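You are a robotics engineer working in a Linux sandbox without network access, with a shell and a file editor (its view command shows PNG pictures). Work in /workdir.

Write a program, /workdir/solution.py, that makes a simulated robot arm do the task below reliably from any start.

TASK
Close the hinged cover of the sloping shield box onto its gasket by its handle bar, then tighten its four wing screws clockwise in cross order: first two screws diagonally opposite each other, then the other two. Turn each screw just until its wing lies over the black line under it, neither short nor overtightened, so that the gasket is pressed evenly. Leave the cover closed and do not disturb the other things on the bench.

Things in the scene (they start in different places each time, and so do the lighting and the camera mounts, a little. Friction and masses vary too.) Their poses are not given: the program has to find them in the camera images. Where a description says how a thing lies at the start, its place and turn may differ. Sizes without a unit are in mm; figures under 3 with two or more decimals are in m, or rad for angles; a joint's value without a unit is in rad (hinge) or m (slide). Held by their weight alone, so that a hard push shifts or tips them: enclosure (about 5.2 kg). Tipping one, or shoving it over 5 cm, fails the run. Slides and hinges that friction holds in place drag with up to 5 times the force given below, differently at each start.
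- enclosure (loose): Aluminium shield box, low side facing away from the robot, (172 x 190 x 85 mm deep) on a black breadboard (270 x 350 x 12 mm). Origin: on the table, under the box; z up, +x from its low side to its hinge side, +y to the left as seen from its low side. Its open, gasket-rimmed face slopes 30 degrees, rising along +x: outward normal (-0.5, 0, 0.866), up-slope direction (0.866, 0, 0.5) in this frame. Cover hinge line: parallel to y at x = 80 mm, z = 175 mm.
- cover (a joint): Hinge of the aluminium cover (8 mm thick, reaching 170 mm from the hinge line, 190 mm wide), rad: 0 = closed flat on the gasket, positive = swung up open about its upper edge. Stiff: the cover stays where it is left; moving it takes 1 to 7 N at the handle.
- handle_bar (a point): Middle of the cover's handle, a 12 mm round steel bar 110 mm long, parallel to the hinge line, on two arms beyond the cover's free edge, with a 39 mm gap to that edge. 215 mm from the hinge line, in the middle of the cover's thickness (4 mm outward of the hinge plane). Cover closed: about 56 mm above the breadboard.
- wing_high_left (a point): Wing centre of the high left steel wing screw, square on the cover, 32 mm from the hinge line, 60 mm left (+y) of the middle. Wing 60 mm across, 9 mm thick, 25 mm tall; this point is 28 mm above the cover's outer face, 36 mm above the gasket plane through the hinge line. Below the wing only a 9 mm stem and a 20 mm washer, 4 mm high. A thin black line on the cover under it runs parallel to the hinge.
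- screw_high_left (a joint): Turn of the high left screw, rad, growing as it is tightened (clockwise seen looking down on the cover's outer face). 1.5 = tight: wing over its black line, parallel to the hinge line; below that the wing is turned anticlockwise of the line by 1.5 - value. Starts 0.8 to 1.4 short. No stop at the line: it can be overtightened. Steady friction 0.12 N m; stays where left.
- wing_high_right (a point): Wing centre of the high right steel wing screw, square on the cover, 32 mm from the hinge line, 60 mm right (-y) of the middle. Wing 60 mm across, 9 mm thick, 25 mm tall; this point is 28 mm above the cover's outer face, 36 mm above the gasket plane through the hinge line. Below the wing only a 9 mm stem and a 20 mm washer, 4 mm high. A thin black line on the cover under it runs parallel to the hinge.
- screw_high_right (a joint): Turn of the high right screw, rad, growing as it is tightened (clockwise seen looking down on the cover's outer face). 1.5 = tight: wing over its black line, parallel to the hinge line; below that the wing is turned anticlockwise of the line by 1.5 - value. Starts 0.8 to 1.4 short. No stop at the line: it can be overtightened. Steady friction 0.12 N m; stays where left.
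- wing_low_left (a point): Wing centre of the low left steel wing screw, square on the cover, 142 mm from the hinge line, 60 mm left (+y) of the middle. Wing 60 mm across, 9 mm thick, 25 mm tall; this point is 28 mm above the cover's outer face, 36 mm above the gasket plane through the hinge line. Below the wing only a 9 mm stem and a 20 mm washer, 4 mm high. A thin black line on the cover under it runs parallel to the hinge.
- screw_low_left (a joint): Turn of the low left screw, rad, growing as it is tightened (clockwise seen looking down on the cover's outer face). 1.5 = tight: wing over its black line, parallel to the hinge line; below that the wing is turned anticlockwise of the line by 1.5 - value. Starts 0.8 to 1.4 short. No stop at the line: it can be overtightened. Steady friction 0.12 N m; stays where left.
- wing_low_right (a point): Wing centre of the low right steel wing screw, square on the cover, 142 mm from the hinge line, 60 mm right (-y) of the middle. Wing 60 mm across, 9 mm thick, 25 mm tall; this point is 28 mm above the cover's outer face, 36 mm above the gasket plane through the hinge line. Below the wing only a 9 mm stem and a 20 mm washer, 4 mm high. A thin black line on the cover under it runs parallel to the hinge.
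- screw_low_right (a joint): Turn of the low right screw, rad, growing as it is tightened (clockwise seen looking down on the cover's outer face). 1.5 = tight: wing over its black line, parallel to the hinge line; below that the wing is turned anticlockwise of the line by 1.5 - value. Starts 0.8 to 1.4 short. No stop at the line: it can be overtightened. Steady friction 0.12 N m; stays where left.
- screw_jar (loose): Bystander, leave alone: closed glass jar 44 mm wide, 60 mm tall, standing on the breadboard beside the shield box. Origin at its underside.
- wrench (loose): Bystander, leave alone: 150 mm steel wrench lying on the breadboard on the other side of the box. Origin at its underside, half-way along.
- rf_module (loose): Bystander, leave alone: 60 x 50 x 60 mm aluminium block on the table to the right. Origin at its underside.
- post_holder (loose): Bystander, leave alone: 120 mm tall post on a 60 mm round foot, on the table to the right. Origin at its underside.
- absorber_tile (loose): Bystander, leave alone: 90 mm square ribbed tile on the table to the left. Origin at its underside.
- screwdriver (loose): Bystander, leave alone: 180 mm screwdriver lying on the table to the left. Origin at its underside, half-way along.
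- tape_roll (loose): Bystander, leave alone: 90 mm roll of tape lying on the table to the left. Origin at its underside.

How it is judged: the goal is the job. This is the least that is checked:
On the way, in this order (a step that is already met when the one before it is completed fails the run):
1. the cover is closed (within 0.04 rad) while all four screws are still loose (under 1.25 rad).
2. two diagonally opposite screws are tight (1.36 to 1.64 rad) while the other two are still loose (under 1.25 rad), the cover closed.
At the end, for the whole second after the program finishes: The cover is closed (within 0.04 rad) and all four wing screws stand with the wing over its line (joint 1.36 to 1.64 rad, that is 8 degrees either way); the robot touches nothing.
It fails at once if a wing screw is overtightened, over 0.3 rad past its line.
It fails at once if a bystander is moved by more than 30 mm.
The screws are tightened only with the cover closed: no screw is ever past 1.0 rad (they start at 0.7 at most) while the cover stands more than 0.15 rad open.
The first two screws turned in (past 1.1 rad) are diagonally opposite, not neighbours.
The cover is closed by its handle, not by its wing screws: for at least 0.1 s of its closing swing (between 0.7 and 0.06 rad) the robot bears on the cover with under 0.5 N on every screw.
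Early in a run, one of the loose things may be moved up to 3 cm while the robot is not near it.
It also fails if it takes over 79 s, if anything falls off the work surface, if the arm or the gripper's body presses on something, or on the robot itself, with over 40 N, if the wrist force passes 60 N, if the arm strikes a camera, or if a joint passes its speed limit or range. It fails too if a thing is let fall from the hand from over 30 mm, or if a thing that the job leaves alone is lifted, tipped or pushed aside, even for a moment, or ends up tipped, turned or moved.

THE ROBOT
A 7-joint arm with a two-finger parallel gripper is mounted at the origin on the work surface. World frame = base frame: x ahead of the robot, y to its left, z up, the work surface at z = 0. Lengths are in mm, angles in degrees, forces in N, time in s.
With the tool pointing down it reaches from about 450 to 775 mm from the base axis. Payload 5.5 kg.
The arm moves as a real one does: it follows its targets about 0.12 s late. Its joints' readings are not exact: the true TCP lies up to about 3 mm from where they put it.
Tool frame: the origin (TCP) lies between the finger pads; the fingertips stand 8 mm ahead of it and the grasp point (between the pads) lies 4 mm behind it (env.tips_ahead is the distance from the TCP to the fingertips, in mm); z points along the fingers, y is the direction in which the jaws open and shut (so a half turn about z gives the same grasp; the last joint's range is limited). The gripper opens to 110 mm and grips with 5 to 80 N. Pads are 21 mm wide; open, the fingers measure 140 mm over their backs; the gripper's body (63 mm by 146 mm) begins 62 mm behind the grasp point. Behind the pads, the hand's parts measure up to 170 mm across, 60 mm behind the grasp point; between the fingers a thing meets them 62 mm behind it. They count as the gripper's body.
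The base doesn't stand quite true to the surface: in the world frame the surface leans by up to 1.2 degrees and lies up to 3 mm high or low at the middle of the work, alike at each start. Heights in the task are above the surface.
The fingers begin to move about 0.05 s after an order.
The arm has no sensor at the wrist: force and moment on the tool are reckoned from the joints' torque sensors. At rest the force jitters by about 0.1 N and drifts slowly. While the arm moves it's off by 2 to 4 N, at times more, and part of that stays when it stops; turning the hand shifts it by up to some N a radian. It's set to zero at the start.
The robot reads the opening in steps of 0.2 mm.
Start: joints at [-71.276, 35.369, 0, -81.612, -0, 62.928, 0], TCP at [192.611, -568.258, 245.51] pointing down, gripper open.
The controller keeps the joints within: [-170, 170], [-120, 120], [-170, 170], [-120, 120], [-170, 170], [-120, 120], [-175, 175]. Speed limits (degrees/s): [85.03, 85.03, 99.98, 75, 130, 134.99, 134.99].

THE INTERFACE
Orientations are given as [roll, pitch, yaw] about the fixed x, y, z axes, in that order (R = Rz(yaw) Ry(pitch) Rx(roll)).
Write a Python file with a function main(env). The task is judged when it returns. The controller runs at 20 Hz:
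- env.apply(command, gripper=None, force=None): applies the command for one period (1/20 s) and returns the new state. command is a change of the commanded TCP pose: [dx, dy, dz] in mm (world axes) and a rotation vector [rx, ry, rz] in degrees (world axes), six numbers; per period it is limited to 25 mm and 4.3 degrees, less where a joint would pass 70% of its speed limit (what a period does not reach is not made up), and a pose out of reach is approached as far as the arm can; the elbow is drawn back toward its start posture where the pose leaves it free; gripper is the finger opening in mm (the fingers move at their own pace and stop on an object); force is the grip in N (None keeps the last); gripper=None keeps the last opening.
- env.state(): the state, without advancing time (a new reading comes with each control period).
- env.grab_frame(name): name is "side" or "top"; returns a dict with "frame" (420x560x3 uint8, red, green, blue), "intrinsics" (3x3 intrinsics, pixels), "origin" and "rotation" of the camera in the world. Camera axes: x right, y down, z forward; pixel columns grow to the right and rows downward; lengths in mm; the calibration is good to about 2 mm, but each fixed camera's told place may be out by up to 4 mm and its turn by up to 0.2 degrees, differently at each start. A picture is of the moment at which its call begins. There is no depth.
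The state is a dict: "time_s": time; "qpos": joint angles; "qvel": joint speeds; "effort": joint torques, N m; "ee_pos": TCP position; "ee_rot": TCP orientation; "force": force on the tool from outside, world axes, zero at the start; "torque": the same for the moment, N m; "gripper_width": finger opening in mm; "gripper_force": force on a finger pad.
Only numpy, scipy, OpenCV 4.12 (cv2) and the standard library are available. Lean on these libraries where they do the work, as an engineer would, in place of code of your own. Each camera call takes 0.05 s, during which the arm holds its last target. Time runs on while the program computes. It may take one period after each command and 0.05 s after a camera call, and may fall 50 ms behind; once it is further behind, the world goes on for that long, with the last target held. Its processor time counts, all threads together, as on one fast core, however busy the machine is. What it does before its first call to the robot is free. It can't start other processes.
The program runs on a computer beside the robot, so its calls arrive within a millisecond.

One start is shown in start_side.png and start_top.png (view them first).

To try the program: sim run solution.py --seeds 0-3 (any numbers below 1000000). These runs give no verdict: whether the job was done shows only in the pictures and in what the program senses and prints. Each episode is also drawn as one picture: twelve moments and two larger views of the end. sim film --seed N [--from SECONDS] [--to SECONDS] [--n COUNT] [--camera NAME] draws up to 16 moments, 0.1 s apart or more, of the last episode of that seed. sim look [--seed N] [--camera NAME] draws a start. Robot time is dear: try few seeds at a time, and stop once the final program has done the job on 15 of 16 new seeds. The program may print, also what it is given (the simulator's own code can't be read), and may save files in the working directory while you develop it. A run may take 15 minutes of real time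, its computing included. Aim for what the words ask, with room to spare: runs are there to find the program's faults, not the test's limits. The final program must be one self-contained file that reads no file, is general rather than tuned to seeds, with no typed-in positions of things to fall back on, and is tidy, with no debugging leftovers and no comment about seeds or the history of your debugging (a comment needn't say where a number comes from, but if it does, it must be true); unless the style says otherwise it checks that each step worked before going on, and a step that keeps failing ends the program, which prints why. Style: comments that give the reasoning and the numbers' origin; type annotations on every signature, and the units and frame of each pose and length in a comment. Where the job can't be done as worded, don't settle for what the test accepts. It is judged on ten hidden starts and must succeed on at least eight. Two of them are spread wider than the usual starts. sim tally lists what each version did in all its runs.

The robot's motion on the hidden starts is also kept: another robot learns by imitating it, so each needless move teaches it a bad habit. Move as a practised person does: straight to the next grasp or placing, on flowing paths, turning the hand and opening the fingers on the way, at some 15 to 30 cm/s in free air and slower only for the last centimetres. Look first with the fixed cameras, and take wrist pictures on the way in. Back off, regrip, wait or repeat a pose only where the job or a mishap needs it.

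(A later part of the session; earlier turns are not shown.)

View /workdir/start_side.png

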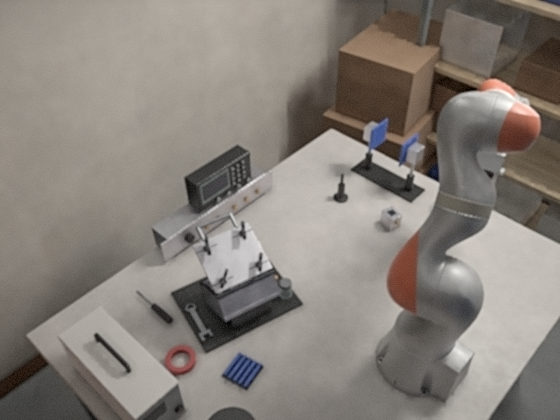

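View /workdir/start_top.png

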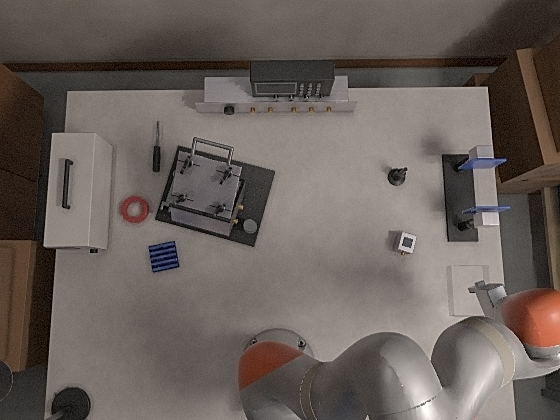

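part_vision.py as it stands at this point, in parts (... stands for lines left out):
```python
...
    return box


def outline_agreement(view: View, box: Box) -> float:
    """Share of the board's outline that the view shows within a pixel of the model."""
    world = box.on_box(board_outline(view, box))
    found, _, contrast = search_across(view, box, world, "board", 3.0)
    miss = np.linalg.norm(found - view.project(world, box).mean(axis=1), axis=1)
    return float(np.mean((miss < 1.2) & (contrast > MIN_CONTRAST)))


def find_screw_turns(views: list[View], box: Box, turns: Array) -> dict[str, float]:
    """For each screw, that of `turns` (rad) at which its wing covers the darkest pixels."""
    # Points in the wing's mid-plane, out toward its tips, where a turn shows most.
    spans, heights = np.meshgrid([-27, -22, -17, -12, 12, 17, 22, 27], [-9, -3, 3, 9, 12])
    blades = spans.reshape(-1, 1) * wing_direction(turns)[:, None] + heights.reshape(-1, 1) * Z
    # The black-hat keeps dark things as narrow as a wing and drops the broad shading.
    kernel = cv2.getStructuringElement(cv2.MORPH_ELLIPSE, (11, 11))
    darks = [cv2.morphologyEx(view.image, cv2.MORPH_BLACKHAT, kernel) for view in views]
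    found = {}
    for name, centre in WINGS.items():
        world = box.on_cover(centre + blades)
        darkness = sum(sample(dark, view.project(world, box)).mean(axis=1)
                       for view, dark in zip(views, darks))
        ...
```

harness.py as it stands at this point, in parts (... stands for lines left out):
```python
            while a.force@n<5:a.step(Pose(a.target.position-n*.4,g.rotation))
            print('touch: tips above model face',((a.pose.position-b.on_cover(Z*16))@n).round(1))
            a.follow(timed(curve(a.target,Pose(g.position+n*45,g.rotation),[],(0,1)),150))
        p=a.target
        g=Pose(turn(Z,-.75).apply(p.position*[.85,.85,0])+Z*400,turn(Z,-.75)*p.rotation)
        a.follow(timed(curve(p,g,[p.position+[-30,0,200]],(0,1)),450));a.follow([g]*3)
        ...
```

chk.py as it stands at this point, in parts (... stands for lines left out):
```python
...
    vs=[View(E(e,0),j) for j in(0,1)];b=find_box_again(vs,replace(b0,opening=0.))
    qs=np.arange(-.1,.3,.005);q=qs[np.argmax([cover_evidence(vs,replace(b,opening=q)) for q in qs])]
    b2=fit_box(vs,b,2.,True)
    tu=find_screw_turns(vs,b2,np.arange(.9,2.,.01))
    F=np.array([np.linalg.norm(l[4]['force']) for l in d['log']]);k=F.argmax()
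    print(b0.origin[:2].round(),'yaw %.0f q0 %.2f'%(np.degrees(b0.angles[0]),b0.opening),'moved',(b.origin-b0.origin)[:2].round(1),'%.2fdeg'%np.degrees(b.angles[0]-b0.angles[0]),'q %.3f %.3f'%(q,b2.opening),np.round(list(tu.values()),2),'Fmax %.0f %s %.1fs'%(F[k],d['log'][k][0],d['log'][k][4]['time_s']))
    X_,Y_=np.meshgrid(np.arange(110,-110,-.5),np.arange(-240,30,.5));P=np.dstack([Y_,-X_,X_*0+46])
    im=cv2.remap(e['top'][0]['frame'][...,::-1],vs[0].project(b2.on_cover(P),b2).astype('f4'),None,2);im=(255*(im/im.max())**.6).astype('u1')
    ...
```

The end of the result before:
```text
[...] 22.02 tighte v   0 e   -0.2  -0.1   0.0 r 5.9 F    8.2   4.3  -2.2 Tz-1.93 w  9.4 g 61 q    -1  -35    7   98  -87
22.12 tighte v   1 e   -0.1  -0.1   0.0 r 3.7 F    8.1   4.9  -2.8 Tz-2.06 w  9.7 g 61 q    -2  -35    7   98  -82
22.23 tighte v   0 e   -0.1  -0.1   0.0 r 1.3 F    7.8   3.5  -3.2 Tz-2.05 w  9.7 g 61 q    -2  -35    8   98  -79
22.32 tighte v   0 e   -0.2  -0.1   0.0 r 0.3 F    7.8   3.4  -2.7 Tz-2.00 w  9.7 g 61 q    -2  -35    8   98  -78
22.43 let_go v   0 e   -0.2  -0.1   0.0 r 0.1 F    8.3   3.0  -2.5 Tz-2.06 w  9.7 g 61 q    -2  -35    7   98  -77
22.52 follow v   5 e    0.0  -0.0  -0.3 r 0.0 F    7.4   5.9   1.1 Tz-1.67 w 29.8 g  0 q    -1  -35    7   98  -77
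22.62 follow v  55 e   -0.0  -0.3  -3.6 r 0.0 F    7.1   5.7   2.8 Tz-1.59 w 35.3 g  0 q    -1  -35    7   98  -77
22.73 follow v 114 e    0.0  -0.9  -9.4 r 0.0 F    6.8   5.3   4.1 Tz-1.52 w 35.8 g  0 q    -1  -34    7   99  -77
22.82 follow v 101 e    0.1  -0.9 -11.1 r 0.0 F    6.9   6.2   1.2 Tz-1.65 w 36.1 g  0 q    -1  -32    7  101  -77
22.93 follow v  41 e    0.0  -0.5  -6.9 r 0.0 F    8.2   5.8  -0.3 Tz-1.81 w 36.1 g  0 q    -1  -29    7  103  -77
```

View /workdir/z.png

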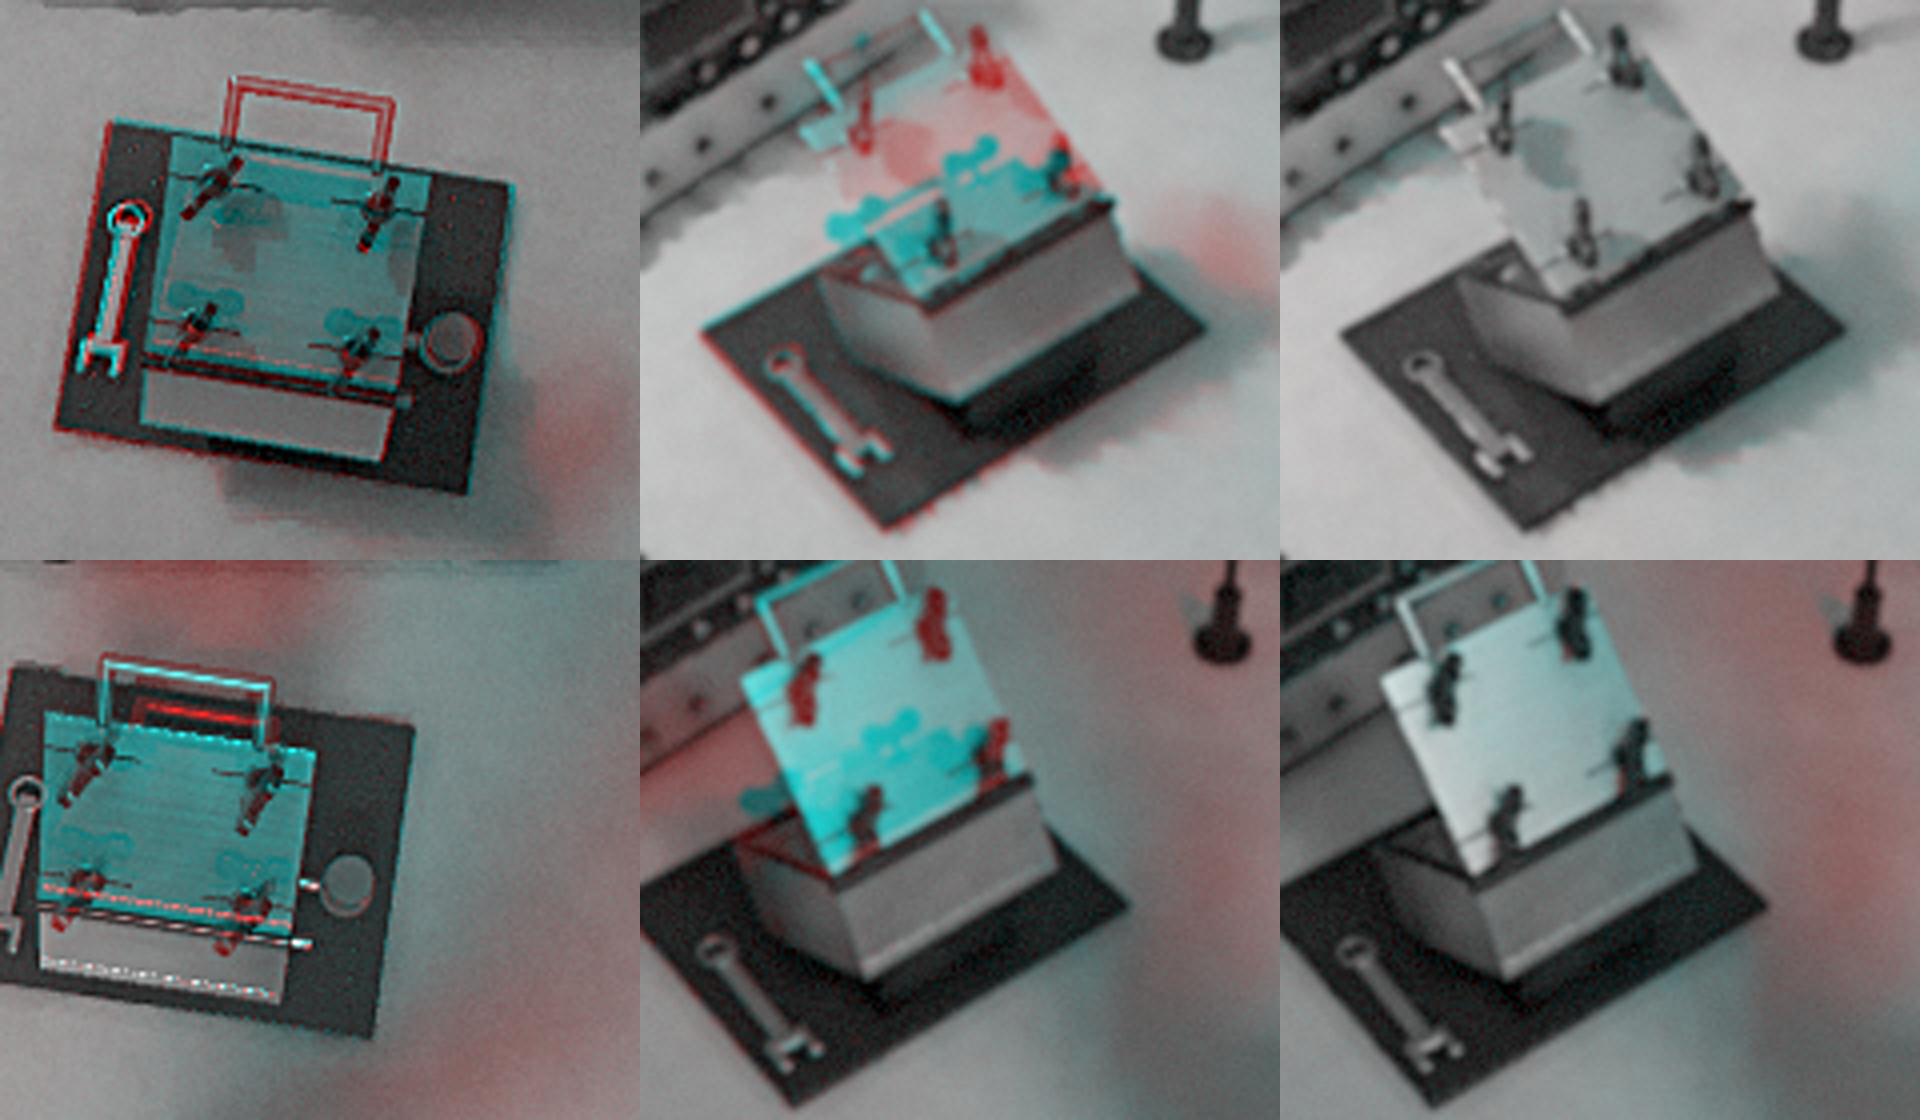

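```bash
cd /workdir; python3 - <<'E'
s=open('part_vision.py').read()
a=s.index("def outline_agreement");b=s.index("def find_screw_turns")
s=s[:a]+'''def outline_agreement(view: View, box: Box) -> float:
    """Share of the board's outline that the view shows where the model has it."""
    world = box.on_box(board_outline(view, box))
    found, _, contrast = search_across(view, box, world, "board", 4.0)
    miss = np.linalg.norm(found - view.project(world, box).mean(axis=1), axis=1)
    return float(np.mean((miss < 1.5) & (contrast > MIN_CONTRAST)))


def has_moved(before: View, after: View, box: Box) -> bool:
    """Whether the board's outline differs between two pictures from one camera."""
    world = box.on_box(board_outline(before, box))
    old, _, contrast = search_across(before, box, world, "board", 3.0)
    new, _, _ = search_across(after, box, world, "board", 3.0)
    clear = contrast >= 0.5 * np.median(contrast)
    # A pixel is about 3 mm. A slide along one side shows only on the sides square to it.
    return bool(np.mean(np.linalg.norm(new - old, axis=1)[clear] > 0.9) > 0.2)


'''+s[b:]
open('part_vision.py','w').write(s)

s=open('part_motion.py').read()
s=s.replace("JOINT_SPEED_SHARE = 0.55","JOINT_SPEED_SHARE = 0.6").replace("np.radians(75.0)\nMIN","np.radians(80.0)\nMIN")
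s=s.replace('''ALONG = np.linspace(0.0, 1.0, 81)       # where a path is sampled
''','''ALONG = np.linspace(0.0, 1.0, 121)      # where a path is sampled
BUMP = 18.0             # N; in free air the force reading wanders by less than half of this
# Yielding to a force, mm per N and period. Arm and box together give about 25 N/mm, so
# this takes out half the excess per period, which is as much as the arm's lag allows.
GIVE, GIVE_LIMIT = 0.02, 0.5
''')
s=s.replace('''def timed(path: Pose, speed: float, end_speed: float | None = None,
          turn_rate: float = HAND_TURN_RATE) -> list[Pose]:
    """One pose per control period along the path, easing in and out (speeds in mm/s, rad/s)."""
''','''def timed(path: Pose, speed: float, end_speed: float | None = None,
          slow_for: float = 12.0) -> list[Pose]:
    """One pose per control period along the path, as fast as the speeds (mm/s) and joints allow.

    The last `slow_for` mm are done at `end_speed`.
    """
''')
s=s.replace("speeds = np.interp(to_go, [15.0, 70.0], [end_speed or speed, speed])","""# Braking at 500 mm/s^2 ahead of the slow stretch.
    braking = np.sqrt((end_speed or speed) ** 2 + 1000.0 * np.maximum(to_go - slow_for, 0.0))
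    speeds = np.minimum(speed, braking)""")
s=s.replace("""    durations = np.max([lengths / speeds,
                        (path.rotation[1:] * path.rotation[:-1].inv()).magnitude() / turn_rate,
""","""    spins = (path.rotation[1:] * path.rotation[:-1].inv()).magnitude()
    durations = np.max([lengths / speeds, spins / HAND_TURN_RATE,
""")
a=s.index("    def follow(");b=s.index("def hand(")
s=s[:a]+'''    def shift(self, by: Array, opening: float | None = None, grip: float | None = None) -> None:
        """Like `step`, moving the target `by` mm (world frame)."""
        self.step(Pose(self.target.position + by, self.target.rotation), opening, grip)

    def follow(self, poses: list[Pose], opening: float | None = None) -> None:
        """Move through free air; a bump backs the hand off and ends the job."""
        forces = [self.force]
        for index, pose in enumerate(poses):
            self.step(pose, opening)
            forces.append(self.force)
            if np.linalg.norm(forces[-1] - forces[max(index - 3, 0)]) > BUMP:
                for earlier in poses[:index][::-2][:4]:
                    self.step(earlier)
                raise StepFailed("the hand bumped into something")

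    def give(self, axes: Array, slack: float, wanted: float = 0.0) -> Array:
        """Shift (mm, world frame) that brings the force along each of the world `axes` to
        within `slack` of `wanted` (N)."""
        axes = np.atleast_2d(axes)
        excess = axes @ self.force - wanted
        excess -= np.clip(excess, -slack, slack)
        return np.clip(excess * GIVE, -GIVE_LIMIT, GIVE_LIMIT) @ axes


# ---------------------------------------------------------------- the job

OPEN_JAWS = 36.0        # mm: 12 mm clear either side of the bar, and as much to the cover's edge
# One finger alone pushes with twice the grip, and under 20 N can slide the box.
SOFT_GRIP = 5.0         # N
FIRM_GRIP = 70.0        # N: over the 21 mm pads 1.5 N m, against a screw's 0.6 N m at worst
GRASP_BEHIND_TCP = 4.0  # mm
LIFT = 32.0             # mm: from a wing's centre until the fingertips are 11 mm over its top
SEATING_PUSH = 8.0      # N, on the gasket beyond the hinge's drag, and on a wing while it turns
ATTEMPTS = 3


'''+s[b:]
a=s.index("def survey(");b=s.index("def main(")
s=s[:a]+'''def survey(env: Any) -> tuple[list[View], Box, dict[str, float]]:
    """Pictures, the box and the turn of each screw (rad), seen before the arm comes near."""
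    for _ in range(ATTEMPTS):
        views = look(env)
        box = find_box(views)
        if min(outline_agreement(view, box) for view in views) > 0.5:
            # The screws start 0.8 to 1.4 rad short of tight.
            return views, box, find_screw_turns(views, box, TIGHT - np.arange(0.78, 1.43, 0.02))
    raise StepFailed("the cameras do not show the box clearly")


def take_hold(arm: Arm, thickness: float) -> bool:
    """Shut the jaws on a part `thickness` mm thick, centring the hand by feel, and grip it.

    Returns whether the jaws hold such a part.
    """
    across = arm.target.rotation.apply(Y)
    opening = thickness + 16.0      # quickly to here, while the arm comes to rest
    for _ in range(2):
        arm.step(arm.target, opening, SOFT_GRIP)
    arm.tare()
    widths = [np.inf]
    for _ in range(40):
        opening = max(opening - 2.5, 0.0)   # 50 mm/s, so that a finger lands without a knock
        push = arm.force @ across
        shift = arm.give(across, 2.0)
        if abs(push) > 3.5:
            # One finger has landed: the part is off centre by half of the gap that is left.
            ahead = (arm.target.position - arm.pose.position) @ across * np.sign(push)
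            shift += across * np.sign(push) * max(0.35 * (arm.width - thickness - 1.0) - ahead, 0.0)
        arm.shift(shift, opening)
        widths.append(arm.width)
        if opening < thickness and widths[-2] - widths[-1] < 0.3 and abs(arm.force @ across) < 3.5:
            break
    for grip in (0.25 * FIRM_GRIP, 0.5 * FIRM_GRIP, FIRM_GRIP):
        arm.shift(arm.give(across, 2.0), 0.0, grip)
    return thickness - 3.0 < arm.width < thickness + 9.0


def let_go(arm: Arm) -> None:
    """Open the jaws until the pads are clear."""
    held = arm.width
    for _ in range(20):
        arm.step(arm.target, OPEN_JAWS)
        if arm.width > min(held + 4.0, OPEN_JAWS - 1.0):
            return
    raise StepFailed("the jaws do not open")


def withdraw(arm: Arm, distance: float) -> None:
    """Draw the hand straight back by `distance` mm."""
    away = Pose(arm.target.position - arm.target.rotation.apply(Z) * distance, arm.target.rotation)
    arm.follow(timed(curve(arm.target, away, [], (0.0, 1.0)), FREE_SPEED))


def correct(box: Box, arm: Arm, held: Array) -> Box:
    """Shift the model so that the `held` point (mm, cover frame) lies midway between the jaws."""
    across = arm.pose.rotation.apply(Y)
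    miss = (arm.pose.position - box.on_cover(held)) @ across
    print("c%.1f/%.1f" % (miss, arm.width), end=" ")  #DBG
    return replace(box, origin=box.origin + across * miss)


def grasp_handle(arm: Arm, box: Box, grasp: Grasp, views: list[View]) -> Box:
    """Reach over and take the bar, checking on the way in that the box is still there."""
    side = CAMERAS.index("side")    # the arm hides the box from the top camera
    for _ in range(ATTEMPTS + 1):
        start, goal = arm.target.position, swing_path(box, 0.0, grasp.lean, grasp.flip)[0]
        rise = -goal.rotation.apply(Z) * np.clip(0.2 * np.linalg.norm(goal.position - start), 45, 120)
        above = goal.position + rise
        # Gain the height early, to pass over the things on the bench and the raised cover.
        early = np.append((start + 0.25 * (above - start))[:2], max(start[2], above[2]))
        path = curve(arm.target, goal, [early, above + 0.3 * rise, above], (0.0, 0.8))
        poses = timed(path, FREE_SPEED, NEAR_SPEED)
        # The last look comes with the hand near, but still clear of a box moved by 3 cm.
        near = next(index for index, pose in enumerate(poses)
                    if np.linalg.norm(pose.position - goal.position) < 70.0)
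        arm.follow(poses[:near], OPEN_JAWS)
        if not has_moved(views[side], View(arm.env, side), box):
            arm.follow(poses[near:], OPEN_JAWS)
            if take_hold(arm, BAR_THICK):
                return correct(box, arm, HANDLE)
            let_go(arm)
            withdraw(arm, 60.0)
        views = look(arm.env)
        print("RELOOK", (find_box_again(views, box).origin - box.origin).round(1), np.degrees(find_box_again(views, box).angles[0] - box.angles[0]).round(2))  #DBG
        box = find_box_again(views, box)
    raise StepFailed("the handle is not where the cameras show it")


def close_cover(arm: Arm, box: Box, grasp: Grasp) -> Box:
    """Swing the cover down by its bar until the gasket is felt, and let go."""
    hinge, axis, normal = box.on_box(HINGE), box.rotation.apply(Y), leaning(box, SLOPE)
    # The path runs 19 mm past shut and is slow from 5 mm before it: the gasket ends it.
    poses = timed(swing_path(box, -0.09, grasp.lean, grasp.flip), 190.0, 22.0, slow_for=24.0)
    offset = arm.target.position - poses[0].position
    pushes = []
    for pose in poses:
        outward = unit(arm.pose.position - hinge)
        offset = offset + arm.give(np.array([outward, axis]), 4.0)
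        arm.step(Pose(pose.position + offset, pose.rotation))
        pushes.append(arm.force @ np.cross(axis, outward))
        if pushes[-1] > np.median(pushes[-12:]) + SEATING_PUSH and len(pushes) > 12:
            break
    else:
        let_go(arm)
        raise StepFailed("the cover did not meet its gasket")
    height = (arm.pose.position - hinge) @ normal
    print("closed at", round(height,1), "drag", np.median(pushes).round(1), offset.round(1))  #DBG
    box = correct(replace(box, opening=0.0), arm, HANDLE)
    arm.step(arm.pose, OPEN_JAWS)   # takes back the lead that the target has on the arm
    let_go(arm)
    if height > 12.0:
        raise StepFailed(f"the cover jammed with its handle {height:.0f} mm short of shut")
    return box


def grasp_wing(arm: Arm, box: Box, name: str, start: float, grasp: Grasp) -> Box:
    """Hop over to a wing that stands at the turn `start` (rad), and take it."""
    normal = box.cover_rotation.apply(Z)
    for _ in range(ATTEMPTS):
        goal = turn_path(box, name, start, grasp.lean, grasp.flip)[0]
        # The curve cuts inside its via points, and a leaning hand's lower finger hangs deeper.
        above = goal.position + normal * (1.4 * LIFT + OPEN_JAWS * np.sin(SLOPE - grasp.lean))
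        up = arm.target.position + normal * ((above - arm.target.position) @ normal)
        path = curve(arm.target, goal, [up, up, above, above], (0.12, 0.88))
        arm.follow(timed(path, FREE_SPEED, NEAR_SPEED), OPEN_JAWS)
        if take_hold(arm, WING_THICK):
            return correct(box, arm, WINGS[name])
        let_go(arm)
        box = find_box_again(look(arm.env), box)
    raise StepFailed(f"the jaws keep missing the {name} wing")


def turn_wing(arm: Arm, box: Box, name: str, start: float, grasp: Grasp) -> Box:
    """Turn the held wing onto its line, and let go.

    The flat pads hold the wing parallel to themselves, so the hand's last angle is the
    wing's, whatever the cameras made of its first. A light push keeps the cover seated.
    """
    axes = box.cover_rotation.apply(np.eye(3))
    poses = timed(turn_path(box, name, start, grasp.lean, grasp.flip), NEAR_SPEED)
    # A wing that lags, askew between the pads, holds the jaws wider than this (mm).
    snug = WING_THICK + 1.0 + 22.0 * np.sin(SLOPE - grasp.lean)
    for index, pose in enumerate(poses + poses[-1:] * 20):
        shift = arm.give(axes[:2], 3.0) + arm.give(axes[2], 1.0, SEATING_PUSH)
        arm.step(Pose(arm.target.position + shift, pose.rotation))
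        to_go = (poses[-1].rotation * arm.pose.rotation.inv()).magnitude()
        if index >= len(poses) and to_go < np.radians(0.4) and WING_THICK - 3.0 < arm.width < snug:
            break
    else:
        let_go(arm)
        raise StepFailed(f"the {name} wing did not come round to its line")
    print("sink%.1f" % ((arm.pose.position - box.on_cover(WINGS[name])) @ axes[2]), end=" ")  #DBG
    box = correct(box, arm, WINGS[name])
    let_go(arm)
    return box


def do_job(env: Any) -> None:
    """Close the cover, tighten the screws in cross order and take the hand away."""
    arm = Arm(env)
    views, box, turns = survey(env)
    grasps = plan_grasps(arm.target, box, turns)
    print(box.origin.round(), np.degrees(box.angles[0]).round(), round(box.opening,2), np.round(list(turns.values()),2), [(round(np.degrees(g.lean)),g.flip) for n,g in grasps.items()])  #DBG
    box = grasp_handle(arm, box, grasps["handle"], views)
    box = close_cover(arm, box, grasps["handle"])
    for name in WINGS:
        box = grasp_wing(arm, box, name, turns[name], grasps[name])
        box = turn_wing(arm, box, name, turns[name], grasps[name])
    withdraw(arm, LIFT + 8.0)
    env.box = box  #DBG


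'''+s[b:]
open('part_motion.py','w').write(s)

s=open('harness.py').read()
a=s.index("            n=b.cover");b=s.index("        p=a.target")
s=s[:a]+'''            n=b.cover_rotation.apply(Z);H=[];R=a.target.rotation
            for x in(-20,-150):
                g=Pose(b.on_cover(np.array([x,0,24.])),R)
                a.follow(timed(curve(a.target,g,[a.target.position+n*30,g.position+n*70],(0,1)),200),0.);a.follow([g]*5);a.tare()
                for f in((2,) if x>-50 else (2,14)):
                    while a.force@n<f:a.shift(-n*.25)
                    H.append(round((a.pose.position-b.on_cover(Z*16))@n,1))
                a.step(g);a.step(g);a.step(g)
            print('touch hinge/edge/pressed',*H)
            withdraw(a,45)
'''+s[b:]
open('harness.py','w').write(s)

s=open('chk.py').read()
s=s.replace("tu=find_screw_turns(vs,b2,np.arange(.9,2.,.01))","tu=wing_fit(vs,b2)")
s=s.replace("ims=[]\n",'''ims=[]
def wing_fit(vs,b):
    out={};th=np.linspace(0,2*np.pi,24,endpoint=False)
    for nm,c in WINGS.items():
        T=np.arange(1.2,1.8,.01);tot=np.zeros(len(T))
        for v in vs[:1]:
            k=6;o=v.project(b.on_cover(c),b).astype(int)-20
            I=cv2.resize(v.image[o[1]:o[1]+40,o[0]:o[0]+40],None,fx=k,fy=k,interpolation=2);G=np.dstack([cv2.Sobel(I,-1,1,0),cv2.Sobel(I,-1,0,1)]);G/=np.linalg.norm(G,axis=2,keepdims=True)+.1
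            for i,t in enumerate(T):
                d=wing_direction(t);nn=np.cross(d,Z);M=np.zeros((200,200),'u1')
                for sg in(-1,1):
                    P=np.array([c+d*(sg*17.5+12.5*np.cos(a))+Z*12.5*np.sin(a)+nn*h for a in th for h in(-4.5,4.5)])
                    cv2.fillConvexPoly(M,cv2.convexHull((((v.project(b.on_cover(P),b)-o+.5)*k-20)*16).astype('i4')),255,cv2.LINE_AA,4)
                M=cv2.GaussianBlur(M.astype('f4'),(0,0),2);Tm=-np.dstack([cv2.Sobel(M,-1,1,0),cv2.Sobel(M,-1,0,1)])
                tot[i]+=cv2.matchTemplate(G,Tm,cv2.TM_CCORR)[10:31,10:31].max()/np.linalg.norm(Tm,axis=2).sum()
        out[nm]=T[tot.argmax()]
    return out
''')
s=s.replace("    qs=np","    bb=find_box_again([View(E(d0,0),j) for j in(0,1)],b0)\n    qs=np").replace("(b.origin-b0.origin)","(b.origin-bb.origin)").replace("b.angles[0]-b0.angles[0]","b.angles[0]-bb.angles[0]")
open('chk.py','w').write(s)
E
INSPECT=2 sh build.sh; sim run dev.py --seeds 3,8; python3 chk.py 4;python3 lg.py -2 4 11.5 
```

```text
seed 3: ran (33.62 s, 0.32 s of it while the program computed)
  peaks (forces smoothed over 0.04 s; joint_speed as a share of its limit): {'wrist_N': 33.91, 'joint_speed': 0.6}
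  printed:
    [557.  -7.   0.] 172.0 0.89 [0.2  0.4  0.38 0.52] [(20, 1), (30, 1), (30, 1), (30, 1), (30, 1)]
    c4.1/10.6 closed at -11.8 drag 5.3 [ 2.5  0.  -0.2]
    c-0.7/9.9 c-4.5/8.7 sink-0.2 c1.0/8.7 c-0.2/8.7 sink-0.2 c0.4/8.7 c-0.1/8.7 sink-0.2 c-0.2/8.7 c-0.0/8.7 sink-0.1 c0.3/8.7 Done: cover closed and four wings turned onto their lines.
    time 22.7667
    touch hinge/edge/pressed 3.4 2.8 2.7
seed 8: ran (32.97 s, 0.32 s of it while the program computed)
  peaks (forces smoothed over 0.04 s; joint_speed as a share of its limit): {'wrist_N': 33.88, 'joint_speed': 0.6}
  printed:
    [588. 219.   1.] 154.0 1.27 [0.32 0.36 0.32 0.2 ] [(20, 1), (30, 1), (30, 1), (30, 1), (20, 1)]
    c2.1/10.9 closed at -1.3 drag 4.4 [-1.1  0.8  0.7]
    c2.2/10.9 c-2.7/8.7 sink-0.4 c1.9/8.7 c-0.9/8.7 sink-0.1 c0.5/8.7 c-0.2/8.7 sink-0.2 c0.2/8.7 c0.2/9.0 sink-0.2 c-0.5/11.1 Done: cover closed and four wings turned onto their lines.
    time 23.3667
    touch hinge/edge/pressed 7.5 7.2 6.9
seed 3 drawn, picture: /workdir/pics/film_29_3.png
seed 8 drawn, picture: /workdir/pics/film_29_8.png
2 run
[557.  -7.] yaw 172 q0 0.89 moved [ 1.7 -4.9] -0.76deg q 0.020 0.009 [1.5  1.49 1.5  1.39] Fmax 27 let_go 7.5s
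[597.  44.] yaw 172 q0 1.32 moved [-0.8 -1.5] -0.34deg q 0.020 0.004 [1.47 1.47 1.47 1.51] Fmax 25 let_go 7.9s
[557.  -7.] yaw 172 q0 0.89 moved [-0.9 -0.1] -0.18deg q 0.025 0.007 [1.45 1.5  1.51 1.8 ] Fmax 39 close_cover 7.2s
[588. 219.] yaw 154 q0 1.27 moved [-1.  -0.8] -0.25deg q -0.010 0.004 [1.46 1.51 1.52 1.51] Fmax 42 close_cover 7.6s
 4.02 follow v   3 e   -0.0  -0.1   1.4 r 0.0 F    1.3   1.6   1.9 Tz 0.05 w 36.1 g  0 q    20  -68  -15   68  -76
 4.07 take_h v   0 e   -0.0  -0.1   0.6 r 0.0 F    1.9   2.4   1.2 Tz 0.08 w 36.1 g  0 q    20  -68  -15   68  -76
 4.12 take_h v   0 e    0.0  -0.1   0.2 r 0.0 F    2.1   2.8   0.4 Tz 0.09 w 31.2 g  0 q    19  -68  -14   68  -76
 4.17 shift  v   0 e    0.0  -0.0   0.1 r 0.0 F    2.1   2.7   0.3 Tz 0.08 w 29.0 g  0 q    19  -68  -14   67  -76
 4.22 shift  v   0 e    0.0  -0.0   0.0 r 0.0 F    2.0   2.6   0.4 Tz 0.09 w 26.9 g  0 q    18  -68  -14   67  -76
 4.27 shift  v   0 e    0.0  -0.0   0.0 r 0.0 F    1.9   2.5   0.4 Tz 0.10 w 24.2 g  0 q    18  -68  -14   67  -76
 4.32 shift  v   0 e   -0.0  -0.0  -0.0 r 0.0 F    2.2   2.6   0.3 Tz 0.08 w 21.8 g  0 q    18  -68  -13   67  -77
 4.37 shift  v   0 e   -0.0  -0.3  -0.1 r 0.0 F    2.1  12.3   1.4 Tz 0.10 w 19.4 g  5 q    17  -68  -13   67  -77
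 4.42 shift  v  53 e   -0.0   1.9  -0.3 r 0.1 F    2.5  12.3   1.6 Tz 0.13 w 18.4 g  5 q    17  -68  -13   67  -77
 4.47 shift  v   3 e    0.0   1.1  -0.4 r 0.1 F    2.8  13.1   1.7 Tz 0.12 w 16.5 g  5 q    17  -68  -12   67  -77
 4.52 shift  v   5 e   -0.0   0.5  -0.3 r 0.1 F    2.9  13.4   1.8 Tz 0.12 w 14.5 g  5 q    16  -68  -12   67  -77
 4.57 shift  v   5 e   -0.0   0.1  -0.3 r 0.1 F    3.0  13.1   1.9 Tz 0.11 w 13.3 g  5 q    16  -68  -12   67  -77
 4.62 shift  v   4 e   -0.0  -0.1  -0.3 r 0.1 F    2.9  12.6   1.8 Tz 0.10 w 12.3 g  5 q    16  -68  -12   67  -77
 4.67 shift  v   3 e   -0.0  -0.3  -0.3 r 0.1 F    2.4  12.8   2.1 Tz 0.11 w 11.9 g  5 q    15  -68  -11   67  -78
 4.72 shift  v   3 e   -0.0  -0.2  -0.3 r 0.1 F    2.4   8.7   3.8 Tz 0.13 w 11.9 g  5 q    15  -68  -11   67  -78
 4.77 shift  v   2 e   -0.0  -0.1  -0.3 r 0.1 F    2.2   6.3   4.8 Tz 0.14 w 11.9 g  5 q    15  -68  -11   67  -78
 4.82 shift  v   1 e   -0.0  -0.1  -0.3 r 0.1 F    2.0   4.7   5.4 Tz 0.15 w 11.9 g  5 q    15  -69  -11   67  -78
 4.87 shift  v   0 e   -0.0  -0.2  -0.3 r 0.0 F    1.8   3.8   6.0 Tz 0.15 w 11.4 g 17 q    14  -69  -11   67  -78
 4.92 shift  v   0 e   -0.0  -0.2  -0.3 r 0.0 F    1.9   3.5   6.6 Tz 0.18 w 11.1 g 35 q    14  -69  -10   67  -78
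 4.97 shift  v   0 e   -0.0  -0.2  -0.3 r 0.0 F    1.8   3.5   6.8 Tz 0.22 w 10.6 g 70 q    14  -69  -10   67  -78
 5.02 close_ v   0 e   -0.0  -0.2  -0.3 r 0.0 F    1.9   3.6   7.0 Tz 0.21 w 10.6 g 70 q    13  -69  -10   67  -78
 5.07 close_ v  31 e   -0.0  -0.7   1.1 r 0.2 F    2.1   5.2   3.7 Tz 0.19 w 10.6 g 70 q    13  -69  -10   67  -78
 5.12 close_ v  71 e   -0.0  -1.7   4.1 r 0.5 F    2.4   9.3  -1.5 Tz 0.20 w 10.6 g 70 q    13  -68  -10   67  -79
 5.17 close_ v 118 e   -0.0  -2.8   8.1 r 1.0 F    1.8  10.0  -0.4 Tz 0.20 w 10.6 g 70 q    13  -68   -9   67  -79
 5.22 close_ v 158 e   -0.0  -3.8  12.3 r 1.5 F    1.9   9.7  -1.5 Tz 0.19 w 10.6 g 70 q    12  -67   -9   67  -79
 5.27 close_ v 182 e    0.0  -4.4  16.0 r 1.9 F    1.3   8.1  -2.9 Tz 0.20 w 10.6 g 70 q    12  -67   -9   68  -79
 5.32 close_ v 189 e    0.0  -4.4  18.2 r 2.2 F    2.1   3.4  -6.4 Tz 0.13 w 10.6 g 70 q    12  -65   -9   69  -79
 5.37 close_ v 189 e    0.1  -4.1  19.4 r 2.3 F    1.3   1.0  -6.5 Tz 0.17 w 10.6 g 70 q    12  -64   -9   70  -80
 5.42 close_ v 189 e    0.1  -3.6  20.0 r 2.4 F    1.2  -2.6  -6.8 Tz 0.12 w 10.6 g 70 q    11  -63   -8   71  -80
 5.47 close_ v 189 e    0.2  -3.1  20.2 r 2.5 F    0.1  -4.0  -7.4 Tz 0.15 w 10.6 g 70 q    11  -61   -8   71  -80
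 5.52 close_ v 189 e    0.2  -2.5  20.4 r 2.5 F   -0.9  -6.1  -4.9 Tz 0.13 w 10.6 g 70 q    11  -60   -8   72  -80
 5.57 close_ v 189 e    0.2  -2.0  20.5 r 2.5 F   -1.5  -7.2  -7.8 Tz 0.14 w 10.6 g 70 q    11  -58   -8   73  -80
 5.62 close_ v 189 e    0.3  -1.5  20.6 r 2.5 F   -0.9  -9.1  -5.6 Tz 0.10 w 10.6 g 70 q    10  -57   -8   74  -81
 5.67 close_ v 189 e    0.3  -1.1  20.6 r 2.6 F   -2.1  -8.2  -6.5 Tz 0.15 w 10.6 g 70 q    10  -56   -7   75  -81
 5.72 close_ v 189 e    0.4  -0.6  20.7 r 2.6 F   -3.4 -10.9  -6.2 Tz 0.07 w 10.4 g 70 q    10  -55   -7   76  -81
 5.77 close_ v 188 e    0.4  -0.1  20.7 r 2.6 F   -2.4 -10.3  -5.2 Tz 0.11 w 10.4 g 70 q    10  -53   -7   77  -81
 5.82 close_ v 189 e    0.4   0.3  20.6 r 2.6 F   -2.4 -10.2  -5.4 Tz 0.08 w 10.4 g 70 q     9  -52   -7   78  -81
 5.87 close_ v 189 e    0.4   0.8  20.6 r 2.6 F   -2.4  -9.9  -4.3 Tz 0.10 w 10.4 g 71 q     9  -51   -7   79  -82
 5.92 close_ v 189 e    0.3   1.2  20.6 r 2.6 F   -1.8  -8.4  -3.0 Tz 0.15 w 10.4 g 71 q     9  -50   -6   79  -82
 5.97 close_ v 180 e    0.3   1.6  20.1 r 2.5 F   -2.4  -8.9  -4.1 Tz 0.12 w 10.4 g 71 q     9  -49   -6   80  -82
 6.02 close_ v 156 e    0.3   1.9  18.6 r 2.3 F   -3.4  -9.0  -2.9 Tz 0.14 w 10.2 g 71 q     9  -49   -6   81  -82
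 6.07 close_ v 132 e    0.3   2.0  16.4 r 2.1 F   -2.0  -9.6  -3.4 Tz 0.09 w 10.2 g 71 q     8  -48   -6   82  -82
 6.12 close_ v 107 e    0.3   1.9  13.9 r 1.8 F   -3.4  -8.3  -2.0 Tz 0.15 w 10.2 g 70 q     8  -47   -6   82  -82
 6.17 close_ v  82 e    0.3   1.7  11.3 r 1.4 F   -2.5  -8.5  -3.4 Tz 0.12 w 10.2 g 71 q     8  -47   -5   83  -82
 6.22 close_ v  58 e    0.3   1.4   8.8 r 1.1 F   -2.0  -6.9  -1.5 Tz 0.12 w 10.2 g 70 q     8  -46   -5   83  -82
 6.27 close_ v  35 e    0.4   1.0   6.2 r 0.8 F   -2.8  -6.7  -2.4 Tz 0.08 w 10.2 g 71 q     8  -46   -5   83  -83
 6.32 close_ v  22 e    0.3   0.7   4.2 r 0.6 F   -3.1  -5.8  -2.7 Tz 0.07 w 10.2 g 71 q     8  -46   -5   84  -83
 6.37 close_ v  22 e    0.3   0.6   3.2 r 0.4 F   -2.8  -3.8  -2.0 Tz 0.11 w  9.9 g 71 q     8  -46   -5   84  -83
 6.42 close_ v  22 e    0.3   0.5   2.8 r 0.4 F   -2.5  -2.7  -3.1 Tz 0.11 w  9.9 g 71 q     7  -46   -5   84  -83
 6.47 close_ v  22 e    0.3   0.5   2.6 r 0.5 F   -2.7  -2.5  -3.8 Tz 0.10 w  9.9 g 71 q     7  -46   -4   84  -83
 6.52 close_ v  22 e    0.3   0.5   2.6 r 0.6 F   -2.5  -1.8  -3.7 Tz 0.10 w  9.9 g 71 q     7  -46   -4   84  -83
 6.57 close_ v  22 e    0.3   0.5   2.6 r 0.6 F   -2.9  -1.2  -4.4 Tz 0.13 w  9.9 g 71 q     7  -45   -4   84  -83
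 6.62 close_ v  22 e    0.3   0.6   2.6 r 0.6 F   -3.0  -1.6  -5.2 Tz 0.09 w  9.9 g 71 q     7  -45   -4   85  -83
 6.67 close_ v  22 e    0.3   0.5   2.6 r 0.6 F   -2.4  -1.0  -5.2 Tz 0.12 w  9.9 g 71 q     7  -45   -4   85  -83
 6.72 close_ v  22 e    0.3   0.5   2.6 r 0.7 F   -2.4  -0.7  -4.3 Tz 0.11 w  9.9 g 71 q     7  -45   -4   85  -83
 6.77 close_ v  22 e    0.3   0.5   2.5 r 0.7 F   -1.8  -0.8  -4.3 Tz 0.09 w  9.9 g 71 q     6  -44   -4   86  -83
 6.82 close_ v  22 e    0.3   0.5   2.5 r 0.6 F   -1.4   0.0  -3.6 Tz 0.10 w  9.9 g 71 q     6  -44   -4   86  -83
 6.87 close_ v  22 e    0.3   0.5   2.5 r 0.6 F   -1.4   0.4  -3.0 Tz 0.11 w  9.9 g 71 q     6  -44   -3   86  -83
 6.92 close_ v  22 e    0.3   0.5   2.5 r 0.6 F   -1.8   0.4  -3.0 Tz 0.12 w  9.9 g 71 q     6  -43   -3   87  -83
 6.97 close_ v  22 e    0.3   0.5   2.5 r 0.6 F   -1.6   0.9  -2.8 Tz 0.14 w  9.9 g 71 q     6  -43   -3   87  -83
 7.02 close_ v  22 e    0.3   0.5   2.5 r 0.6 F   -0.8   1.1  -3.7 Tz 0.10 w  9.9 g 71 q     6  -43   -3   87  -83
 7.07 close_ v  22 e    0.3   0.4   2.5 r 0.6 F   -0.6   0.9  -4.1 Tz 0.09 w  9.9 g 71 q     6  -42   -3   88  -84
 7.12 close_ v  22 e    0.3   0.4   2.5 r 0.6 F   -0.2   0.7  -5.8 Tz 0.07 w  9.9 g 70 q     6  -42   -3   88  -84
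 7.17 close_ v  22 e    0.3   0.5   3.1 r 0.7 F   -0.1   4.0 -28.4 Tz 0.07 w  9.9 g 69 q     6  -42   -3   88  -84
 7.22 close_ v  64 e    0.0  -0.1  -0.2 r 0.2 F   -0.1   5.2 -39.0 Tz 0.05 w  9.9 g 68 q     6  -42   -3   89  -84
 7.27 let_go v   0 e   -0.1  -0.1  -0.9 r 0.2 F    3.9   1.3   2.4 Tz 0.02 w 19.1 g  0 q     5  -42   -3   88  -84
 7.32 follow v   9 e   -0.1  -0.1  -1.1 r 0.1 F    3.5   1.7   1.9 Tz 0.04 w 30.0 g  0 q     5  -42   -2   88  -84
 7.37 follow v  41 e   -0.0  -0.3  -2.6 r 0.1 F    3.5   1.9   2.0 Tz 0.03 w 33.9 g  0 q     5  -42   -2   88  -84
 7.42 follow v  93 e   -0.0  -0.7  -6.1 r 0.0 F    3.2   2.1   3.6 Tz 0.05 w 35.3 g  0 q     5  -42   -2   88  -84
 7.47 follow v 150 e   -0.0  -1.3 -11.0 r 0.0 F    3.2   1.8   5.2 Tz 0.04 w 35.8 g  0 q     5  -41   -2   89  -84
 7.52 follow v 193 e    0.1  -1.7 -16.0 r 0.0 F    2.6   1.4   5.6 Tz 0.04 w 35.8 g  0 q     5  -40   -2   90  -84
 7.57 follow v 215 e    0.3  -1.8 -19.7 r 0.0 F    3.4   0.6   3.6 Tz-0.01 w 36.1 g  0 q     5  -39   -2   91  -84
 7.62 follow v 224 e    0.9  -1.3 -22.0 r 0.0 F    1.9   1.7   3.9 Tz 0.05 w 36.1 g  0 q     5  -37   -2   92  -84
 7.67 follow v 230 e    1.9  -0.0 -23.3 r 1.1 F    0.8   1.2   1.3 Tz 0.07 w 36.1 g  0 q     5  -35   -2   94  -84
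 7.72 follow v 233 e    3.9   2.5 -23.5 r 4.0 F    1.7   0.6   2.5 Tz 0.07 w 36.1 g  0 q     5  -33   -2   96  -85
 7.77 follow v 154 e    5.1   4.8 -19.2 r 6.1 F    1.9   0.4   2.3 Tz 0.06 w 36.1 g  0 q     5  -31   -2   98  -86
 7.82 follow v 121 e    5.3   6.3 -14.1 r 7.2 F    2.0   0.8  -0.7 Tz 0.05 w 36.1 g  0 q     5  -30   -2   99  -89
 7.87 follow v 107 e    5.0   7.3 -10.2 r 7.6 F    1.9   0.5  -0.1 Tz 0.03 w 36.1 g  0 q     5  -29   -3  100  -93
 7.92 follow v 101 e    4.6   8.0  -7.5 r 7.9 F    2.9   1.1   0.7 Tz 0.02 w 36.1 g  0 q     6  -28   -3  101  -96
 7.97 follow v  97 e    4.0   8.5  -5.7 r 7.9 F    2.3   0.7   1.6 Tz 0.01 w 36.1 g  0 q     6  -28   -3  102 -100
 8.02 follow v  95 e    3.4   8.8  -4.5 r 8.0 F    2.8   1.8   0.2 Tz 0.06 w 36.1 g  0 q     6  -29   -4  102 -104
 8.07 follow v  93 e    2.8   9.2  -3.4 r 8.0 F    2.4   2.2   1.8 Tz 0.07 w 36.1 g  0 q     7  -29   -4  103 -108
 8.12 follow v  93 e    2.1   9.4  -2.6 r 8.0 F    2.6   2.4   1.4 Tz 0.08 w 36.1 g  0 q     7  -30   -4  103 -112
 8.17 follow v  92 e    1.5   9.6  -2.0 r 8.0 F    3.3   1.6   2.2 Tz 0.04 w 36.1 g  0 q     8  -30   -5  103 -115
 8.22 follow v  92 e    0.8   9.7  -1.4 r 8.0 F    1.8   1.3   2.4 Tz 0.05 w 36.1 g  0 q     8  -31   -5  103 -119
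 8.27 follow v  92 e    0.2   9.7  -0.9 r 8.0 F    2.4   1.2   0.4 Tz 0.03 w 36.1 g  0 q     8  -32   -5  103 -123
 8.32 follow v  91 e   -0.5   9.7  -0.3 r 8.0 F    2.5   2.9   1.3 Tz 0.10 w 36.1 g  0 q     9  -33   -6  103 -127
 8.37 follow v  91 e   -1.1   9.7   0.2 r 8.0 F    1.6   2.3   1.5 Tz 0.08 w 36.1 g  0 q     9  -34   -6  103 -131
 8.42 follow v  92 e   -1.8   9.5   0.8 r 8.0 F    2.4   2.8   2.7 Tz 0.10 w 36.1 g  0 q     9  -34   -6  103 -134
 8.47 follow v  92 e   -2.4   9.4   1.4 r 8.0 F    1.5   2.4   2.1 Tz 0.09 w 36.1 g  0 q    10  -35   -7  103 -138
 8.52 follow v  95 e   -3.0   9.2   2.3 r 8.0 F    2.3   1.2   2.2 Tz 0.05 w 36.1 g  0 q    10  -36   -7  103 -142
 8.57 follow v 101 e   -3.6   9.0   3.5 r 8.0 F    1.9   0.6   1.3 Tz 0.02 w 36.1 g  0 q    10  -37   -7  103 -146
 8.62 follow v 122 e   -4.3   8.8   5.9 r 8.0 F    1.2   2.5   0.9 Tz 0.10 w 36.1 g  0 q    11  -38   -8  103 -149
 8.67 follow v 142 e   -4.4   7.8   9.4 r 6.7 F    0.9   2.5   0.3 Tz 0.07 w 36.1 g  0 q    11  -40   -8  102 -153
 8.72 follow v 119 e   -3.5   5.2  11.2 r 3.8 F    0.6   3.5   0.5 Tz 0.08 w 36.1 g  0 q    11  -41   -8  102 -156
 8.77 follow v  96 e   -2.2   2.9  11.0 r 1.8 F    1.5   3.8   1.4 Tz 0.09 w 36.1 g  0 q    12  -43   -8  101 -158
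 8.82 follow v  74 e   -1.3   1.4   9.5 r 0.8 F    1.6   3.7   2.2 Tz 0.10 w 36.1 g  0 q    12  -44   -8  100 -159
 8.87 follow v  66 e   -0.6   0.7   8.2 r 0.4 F    1.0   3.3   2.9 Tz 0.11 w 36.1 g  0 q    11  -45   -8   99 -160
 8.92 follow v  57 e   -0.3   0.3   7.1 r 0.2 F    0.2   3.0   2.3 Tz 0.11 w 36.1 g  0 q    11  -46   -8   98 -160
 8.97 follow v  43 e   -0.1   0.1   5.8 r 0.1 F    1.7   2.3   1.8 Tz 0.09 w 36.1 g  0 q    11  -47   -8   98 -160
 9.02 follow v  26 e   -0.0   0.1   4.3 r 0.0 F    1.3   2.8   1.7 Tz 0.10 w 36.1 g  0 q    11  -47   -8   97 -160
 9.07 follow v  11 e    0.0   0.0   2.7 r 0.0 F    1.1   2.2   2.4 Tz 0.09 w 36.1 g  0 q    11  -48   -8   97 -160
 9.12 follow v   2 e    0.0   0.0   1.4 r 0.0 F    1.1   2.7   1.9 Tz 0.10 w 36.1 g  0 q    11  -48   -8   97 -160
 9.17 take_h v   0 e    0.0  -0.0   0.6 r 0.0 F    0.6   3.2   1.9 Tz 0.14 w 36.1 g  0 q    10  -48   -8   97 -160
 9.22 take_h v   0 e    0.0  -0.0   0.3 r 0.0 F    0.3   3.4   1.8 Tz 0.13 w 29.8 g  0 q    10  -48   -7   97 -160
 9.27 shift  v   0 e    0.0  -0.0   0.1 r 0.0 F    0.3   3.5   1.6 Tz 0.15 w 26.6 g  0 q    10  -48   -7   96 -160
 9.32 shift  v   0 e    0.0  -0.0   0.0 r 0.0 F    0.4   3.4   1.6 Tz 0.14 w 24.0 g  0 q    10  -48   -7   96 -160
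 9.37 shift  v   0 e    0.0  -0.0   0.0 r 0.0 F    0.2   3.4   1.6 Tz 0.13 w 21.3 g  0 q    10  -48   -7   96 -160
 9.42 shift  v   0 e    0.0  -0.0   0.0 r 0.0 F    0.3   3.4   1.6 Tz 0.13 w 18.9 g  0 q    10  -48   -7   96 -161
 9.47 shift  v   0 e    0.0   0.4   0.0 r 0.0 F   -0.2  -6.9   2.2 Tz 0.16 w 16.9 g  5 q     9  -48   -7   96 -161
 9.52 shift  v  59 e    0.0  -2.2   0.0 r 0.1 F    0.2  -5.7   2.2 Tz 0.16 w 16.2 g  5 q     9  -48   -7   96 -161
 9.57 shift  v   3 e    0.0  -1.5   0.0 r 0.1 F    0.9  -6.4   1.9 Tz 0.16 w 14.3 g  5 q     9  -48   -7   96 -161
 9.62 shift  v   4 e    0.0  -0.5   0.0 r 0.1 F    0.8  -6.9   1.5 Tz 0.18 w 12.1 g  5 q     9  -48   -6   96 -161
 9.67 shift  v   8 e    0.0  -0.2  -0.0 r 0.1 F    0.9  -6.9   1.8 Tz 0.15 w 10.6 g  5 q     9  -48   -6   96 -161
 9.72 shift  v   4 e    0.0   0.0  -0.0 r 0.1 F    0.6  -6.6   1.5 Tz 0.17 w  9.7 g  5 q     9  -48   -6   96 -161
 9.77 shift  v   3 e    0.0   0.2  -0.0 r 0.1 F    0.7  -6.5   1.4 Tz 0.16 w  9.2 g  5 q     9  -48   -6   96 -161
 9.82 shift  v   3 e    0.1   0.2  -0.0 r 0.1 F    0.9  -3.2   1.5 Tz 0.16 w  9.0 g  5 q     9  -48   -6   96 -161
 9.87 shift  v   2 e    0.1   0.2  -0.0 r 0.0 F    0.4  -1.6   1.8 Tz 0.16 w  9.0 g  5 q     8  -48   -6   96 -161
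 9.92 shift  v   1 e    0.0   0.1  -0.0 r 0.0 F    0.3  -0.3   1.6 Tz 0.15 w  9.0 g  5 q     8  -48   -6   96 -161
 9.97 shift  v   1 e    0.0   0.1   0.0 r 0.0 F    0.4   0.6   1.5 Tz 0.15 w  9.0 g  5 q     8  -48   -6   96 -161
10.02 shift  v   0 e    0.0   0.2  -0.0 r 0.0 F    0.2   0.5   1.4 Tz 0.16 w  9.0 g 17 q     8  -48   -6   96 -161
10.07 shift  v   0 e    0.0   0.2  -0.0 r 0.0 F    0.2   0.8   1.5 Tz 0.15 w  9.0 g 35 q     8  -48   -5   96 -161
10.12 shift  v   0 e    0.0   0.1  -0.0 r 0.0 F    0.1   1.3   1.6 Tz 0.14 w  8.7 g 70 q     8  -48   -5   96 -161
10.17 turn_w v   3 e    0.0   0.1   0.1 r 0.2 F    0.2   1.4   1.1 Tz 0.14 w  8.7 g 70 q     8  -48   -5   96 -161
10.22 turn_w v   3 e    0.0   0.1   0.2 r 0.7 F    0.1   1.8  -0.1 Tz 0.05 w  8.7 g 70 q     8  -48   -5   96 -161
10.27 turn_w v   2 e    0.0   0.1   0.3 r 1.9 F    0.5   2.4  -1.6 Tz-0.01 w  8.7 g 70 q     7  -48   -5   96 -161
10.32 turn_w v   1 e    0.0   0.1   0.4 r 3.5 F    0.3   1.8  -2.8 Tz-0.04 w  8.7 g 70 q     7  -48   -5   96 -160
10.37 turn_w v   1 e    0.0   0.1   0.4 r 5.3 F   -0.3   3.0  -3.3 Tz-0.02 w  8.7 g 70 q     7  -48   -5   96 -159
10.42 turn_w v   1 e    0.0   0.1   0.4 r 6.7 F   -0.9   2.9  -4.3 Tz-0.05 w  8.7 g 70 q     6  -48   -4   96 -156
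10.47 turn_w v   0 e    0.0   0.1   0.4 r 7.6 F   -1.0   4.7  -6.0 Tz-0.00 w  8.7 g 70 q     5  -48   -3   96 -154
10.52 turn_w v   0 e    0.0   0.0   0.4 r 8.0 F    0.0   4.3  -7.2 Tz-0.08 w  8.7 g 70 q     5  -48   -3   96 -151
10.57 turn_w v   0 e    0.0  -0.0   0.4 r 8.2 F    0.3   5.1  -6.3 Tz-0.08 w  8.7 g 70 q     4  -48   -2   96 -147
10.62 turn_w v   0 e    0.0  -0.1   0.4 r 8.3 F    1.1   6.3  -7.2 Tz-0.08 w  8.7 g 70 q     3  -48   -2   96 -144
10.67 turn_w v   0 e    0.0  -0.2   0.4 r 8.3 F    1.7   7.4  -7.2 Tz-0.08 w  8.7 g 70 q     2  -48   -1   96 -140
10.72 turn_w v   0 e    0.0  -0.2   0.4 r 8.3 F    1.8   7.3  -7.0 Tz-0.11 w  8.7 g 70 q     1  -48   -0   96 -136
10.77 turn_w v   0 e    0.0  -0.3   0.4 r 8.3 F    1.6   9.0  -7.3 Tz-0.09 w  8.7 g 70 q     0  -48    0   96 -133
10.82 turn_w v   1 e   -0.0  -0.3   0.4 r 8.3 F    1.2   9.6  -7.4 Tz-0.09 w  8.7 g 70 q    -0  -48    1   96 -129
10.87 turn_w v   1 e   -0.1  -0.3   0.3 r 8.3 F    2.8   9.7  -8.4 Tz-0.10 w  8.7 g 70 q    -1  -48    2   96 -126
10.92 turn_w v   1 e   -0.1  -0.3   0.3 r 8.3 F    2.4  10.6  -7.1 Tz-0.07 w  8.7 g 70 q    -2  -48    2   96 -122
10.97 turn_w v   2 e   -0.1  -0.2   0.3 r 8.3 F    3.0   9.3  -6.3 Tz-0.13 w  8.7 g 70 q    -3  -48    3   96 -118
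11.02 turn_w v   1 e   -0.1  -0.2   0.3 r 8.3 F    4.5   8.8  -6.9 Tz-0.16 w  8.7 g 70 q    -3  -48    3   96 -115
11.07 turn_w v   1 e   -0.1  -0.2   0.3 r 8.3 F    4.5   9.0  -6.3 Tz-0.14 w  8.7 g 70 q    -4  -48    4   96 -111
11.12 turn_w v   1 e   -0.2  -0.2   0.3 r 8.2 F    4.8   8.7  -6.9 Tz-0.16 w  8.7 g 70 q    -5  -48    4   96 -107
11.17 turn_w v   1 e   -0.2  -0.2   0.3 r 7.6 F    5.1   9.3  -6.2 Tz-0.12 w  8.7 g 70 q    -5  -48    5   96 -104
11.22 turn_w v   2 e   -0.2  -0.2   0.3 r 6.5 F    7.1   8.8  -6.6 Tz-0.13 w  8.7 g 70 q    -6  -48    5   96 -100
11.27 turn_w v   2 e   -0.2  -0.2   0.3 r 4.8 F    6.3   7.7  -4.6 Tz-0.13 w  8.7 g 70 q    -6  -48    6   96  -97
11.32 turn_w v   1 e   -0.2  -0.1   0.3 r 3.1 F    6.7   6.6  -4.8 Tz-0.15 w  8.7 g 70 q    -7  -48    6   96  -95
11.37 turn_w v   1 e   -0.2  -0.1   0.3 r 1.7 F    5.7   6.7  -6.1 Tz-0.10 w  8.7 g 70 q    -7  -48    6   96  -94
11.42 turn_w v   1 e   -0.2  -0.1   0.3 r 0.8 F    6.2   5.9  -5.5 Tz-0.11 w  8.7 g 70 q    -7  -48    6   96  -93
11.47 turn_w v   1 e   -0.2  -0.1   0.3 r 0.3 F    6.0   4.9  -4.7 Tz-0.12 w  8.7 g 70 q    -7  -48    6   96  -92
```

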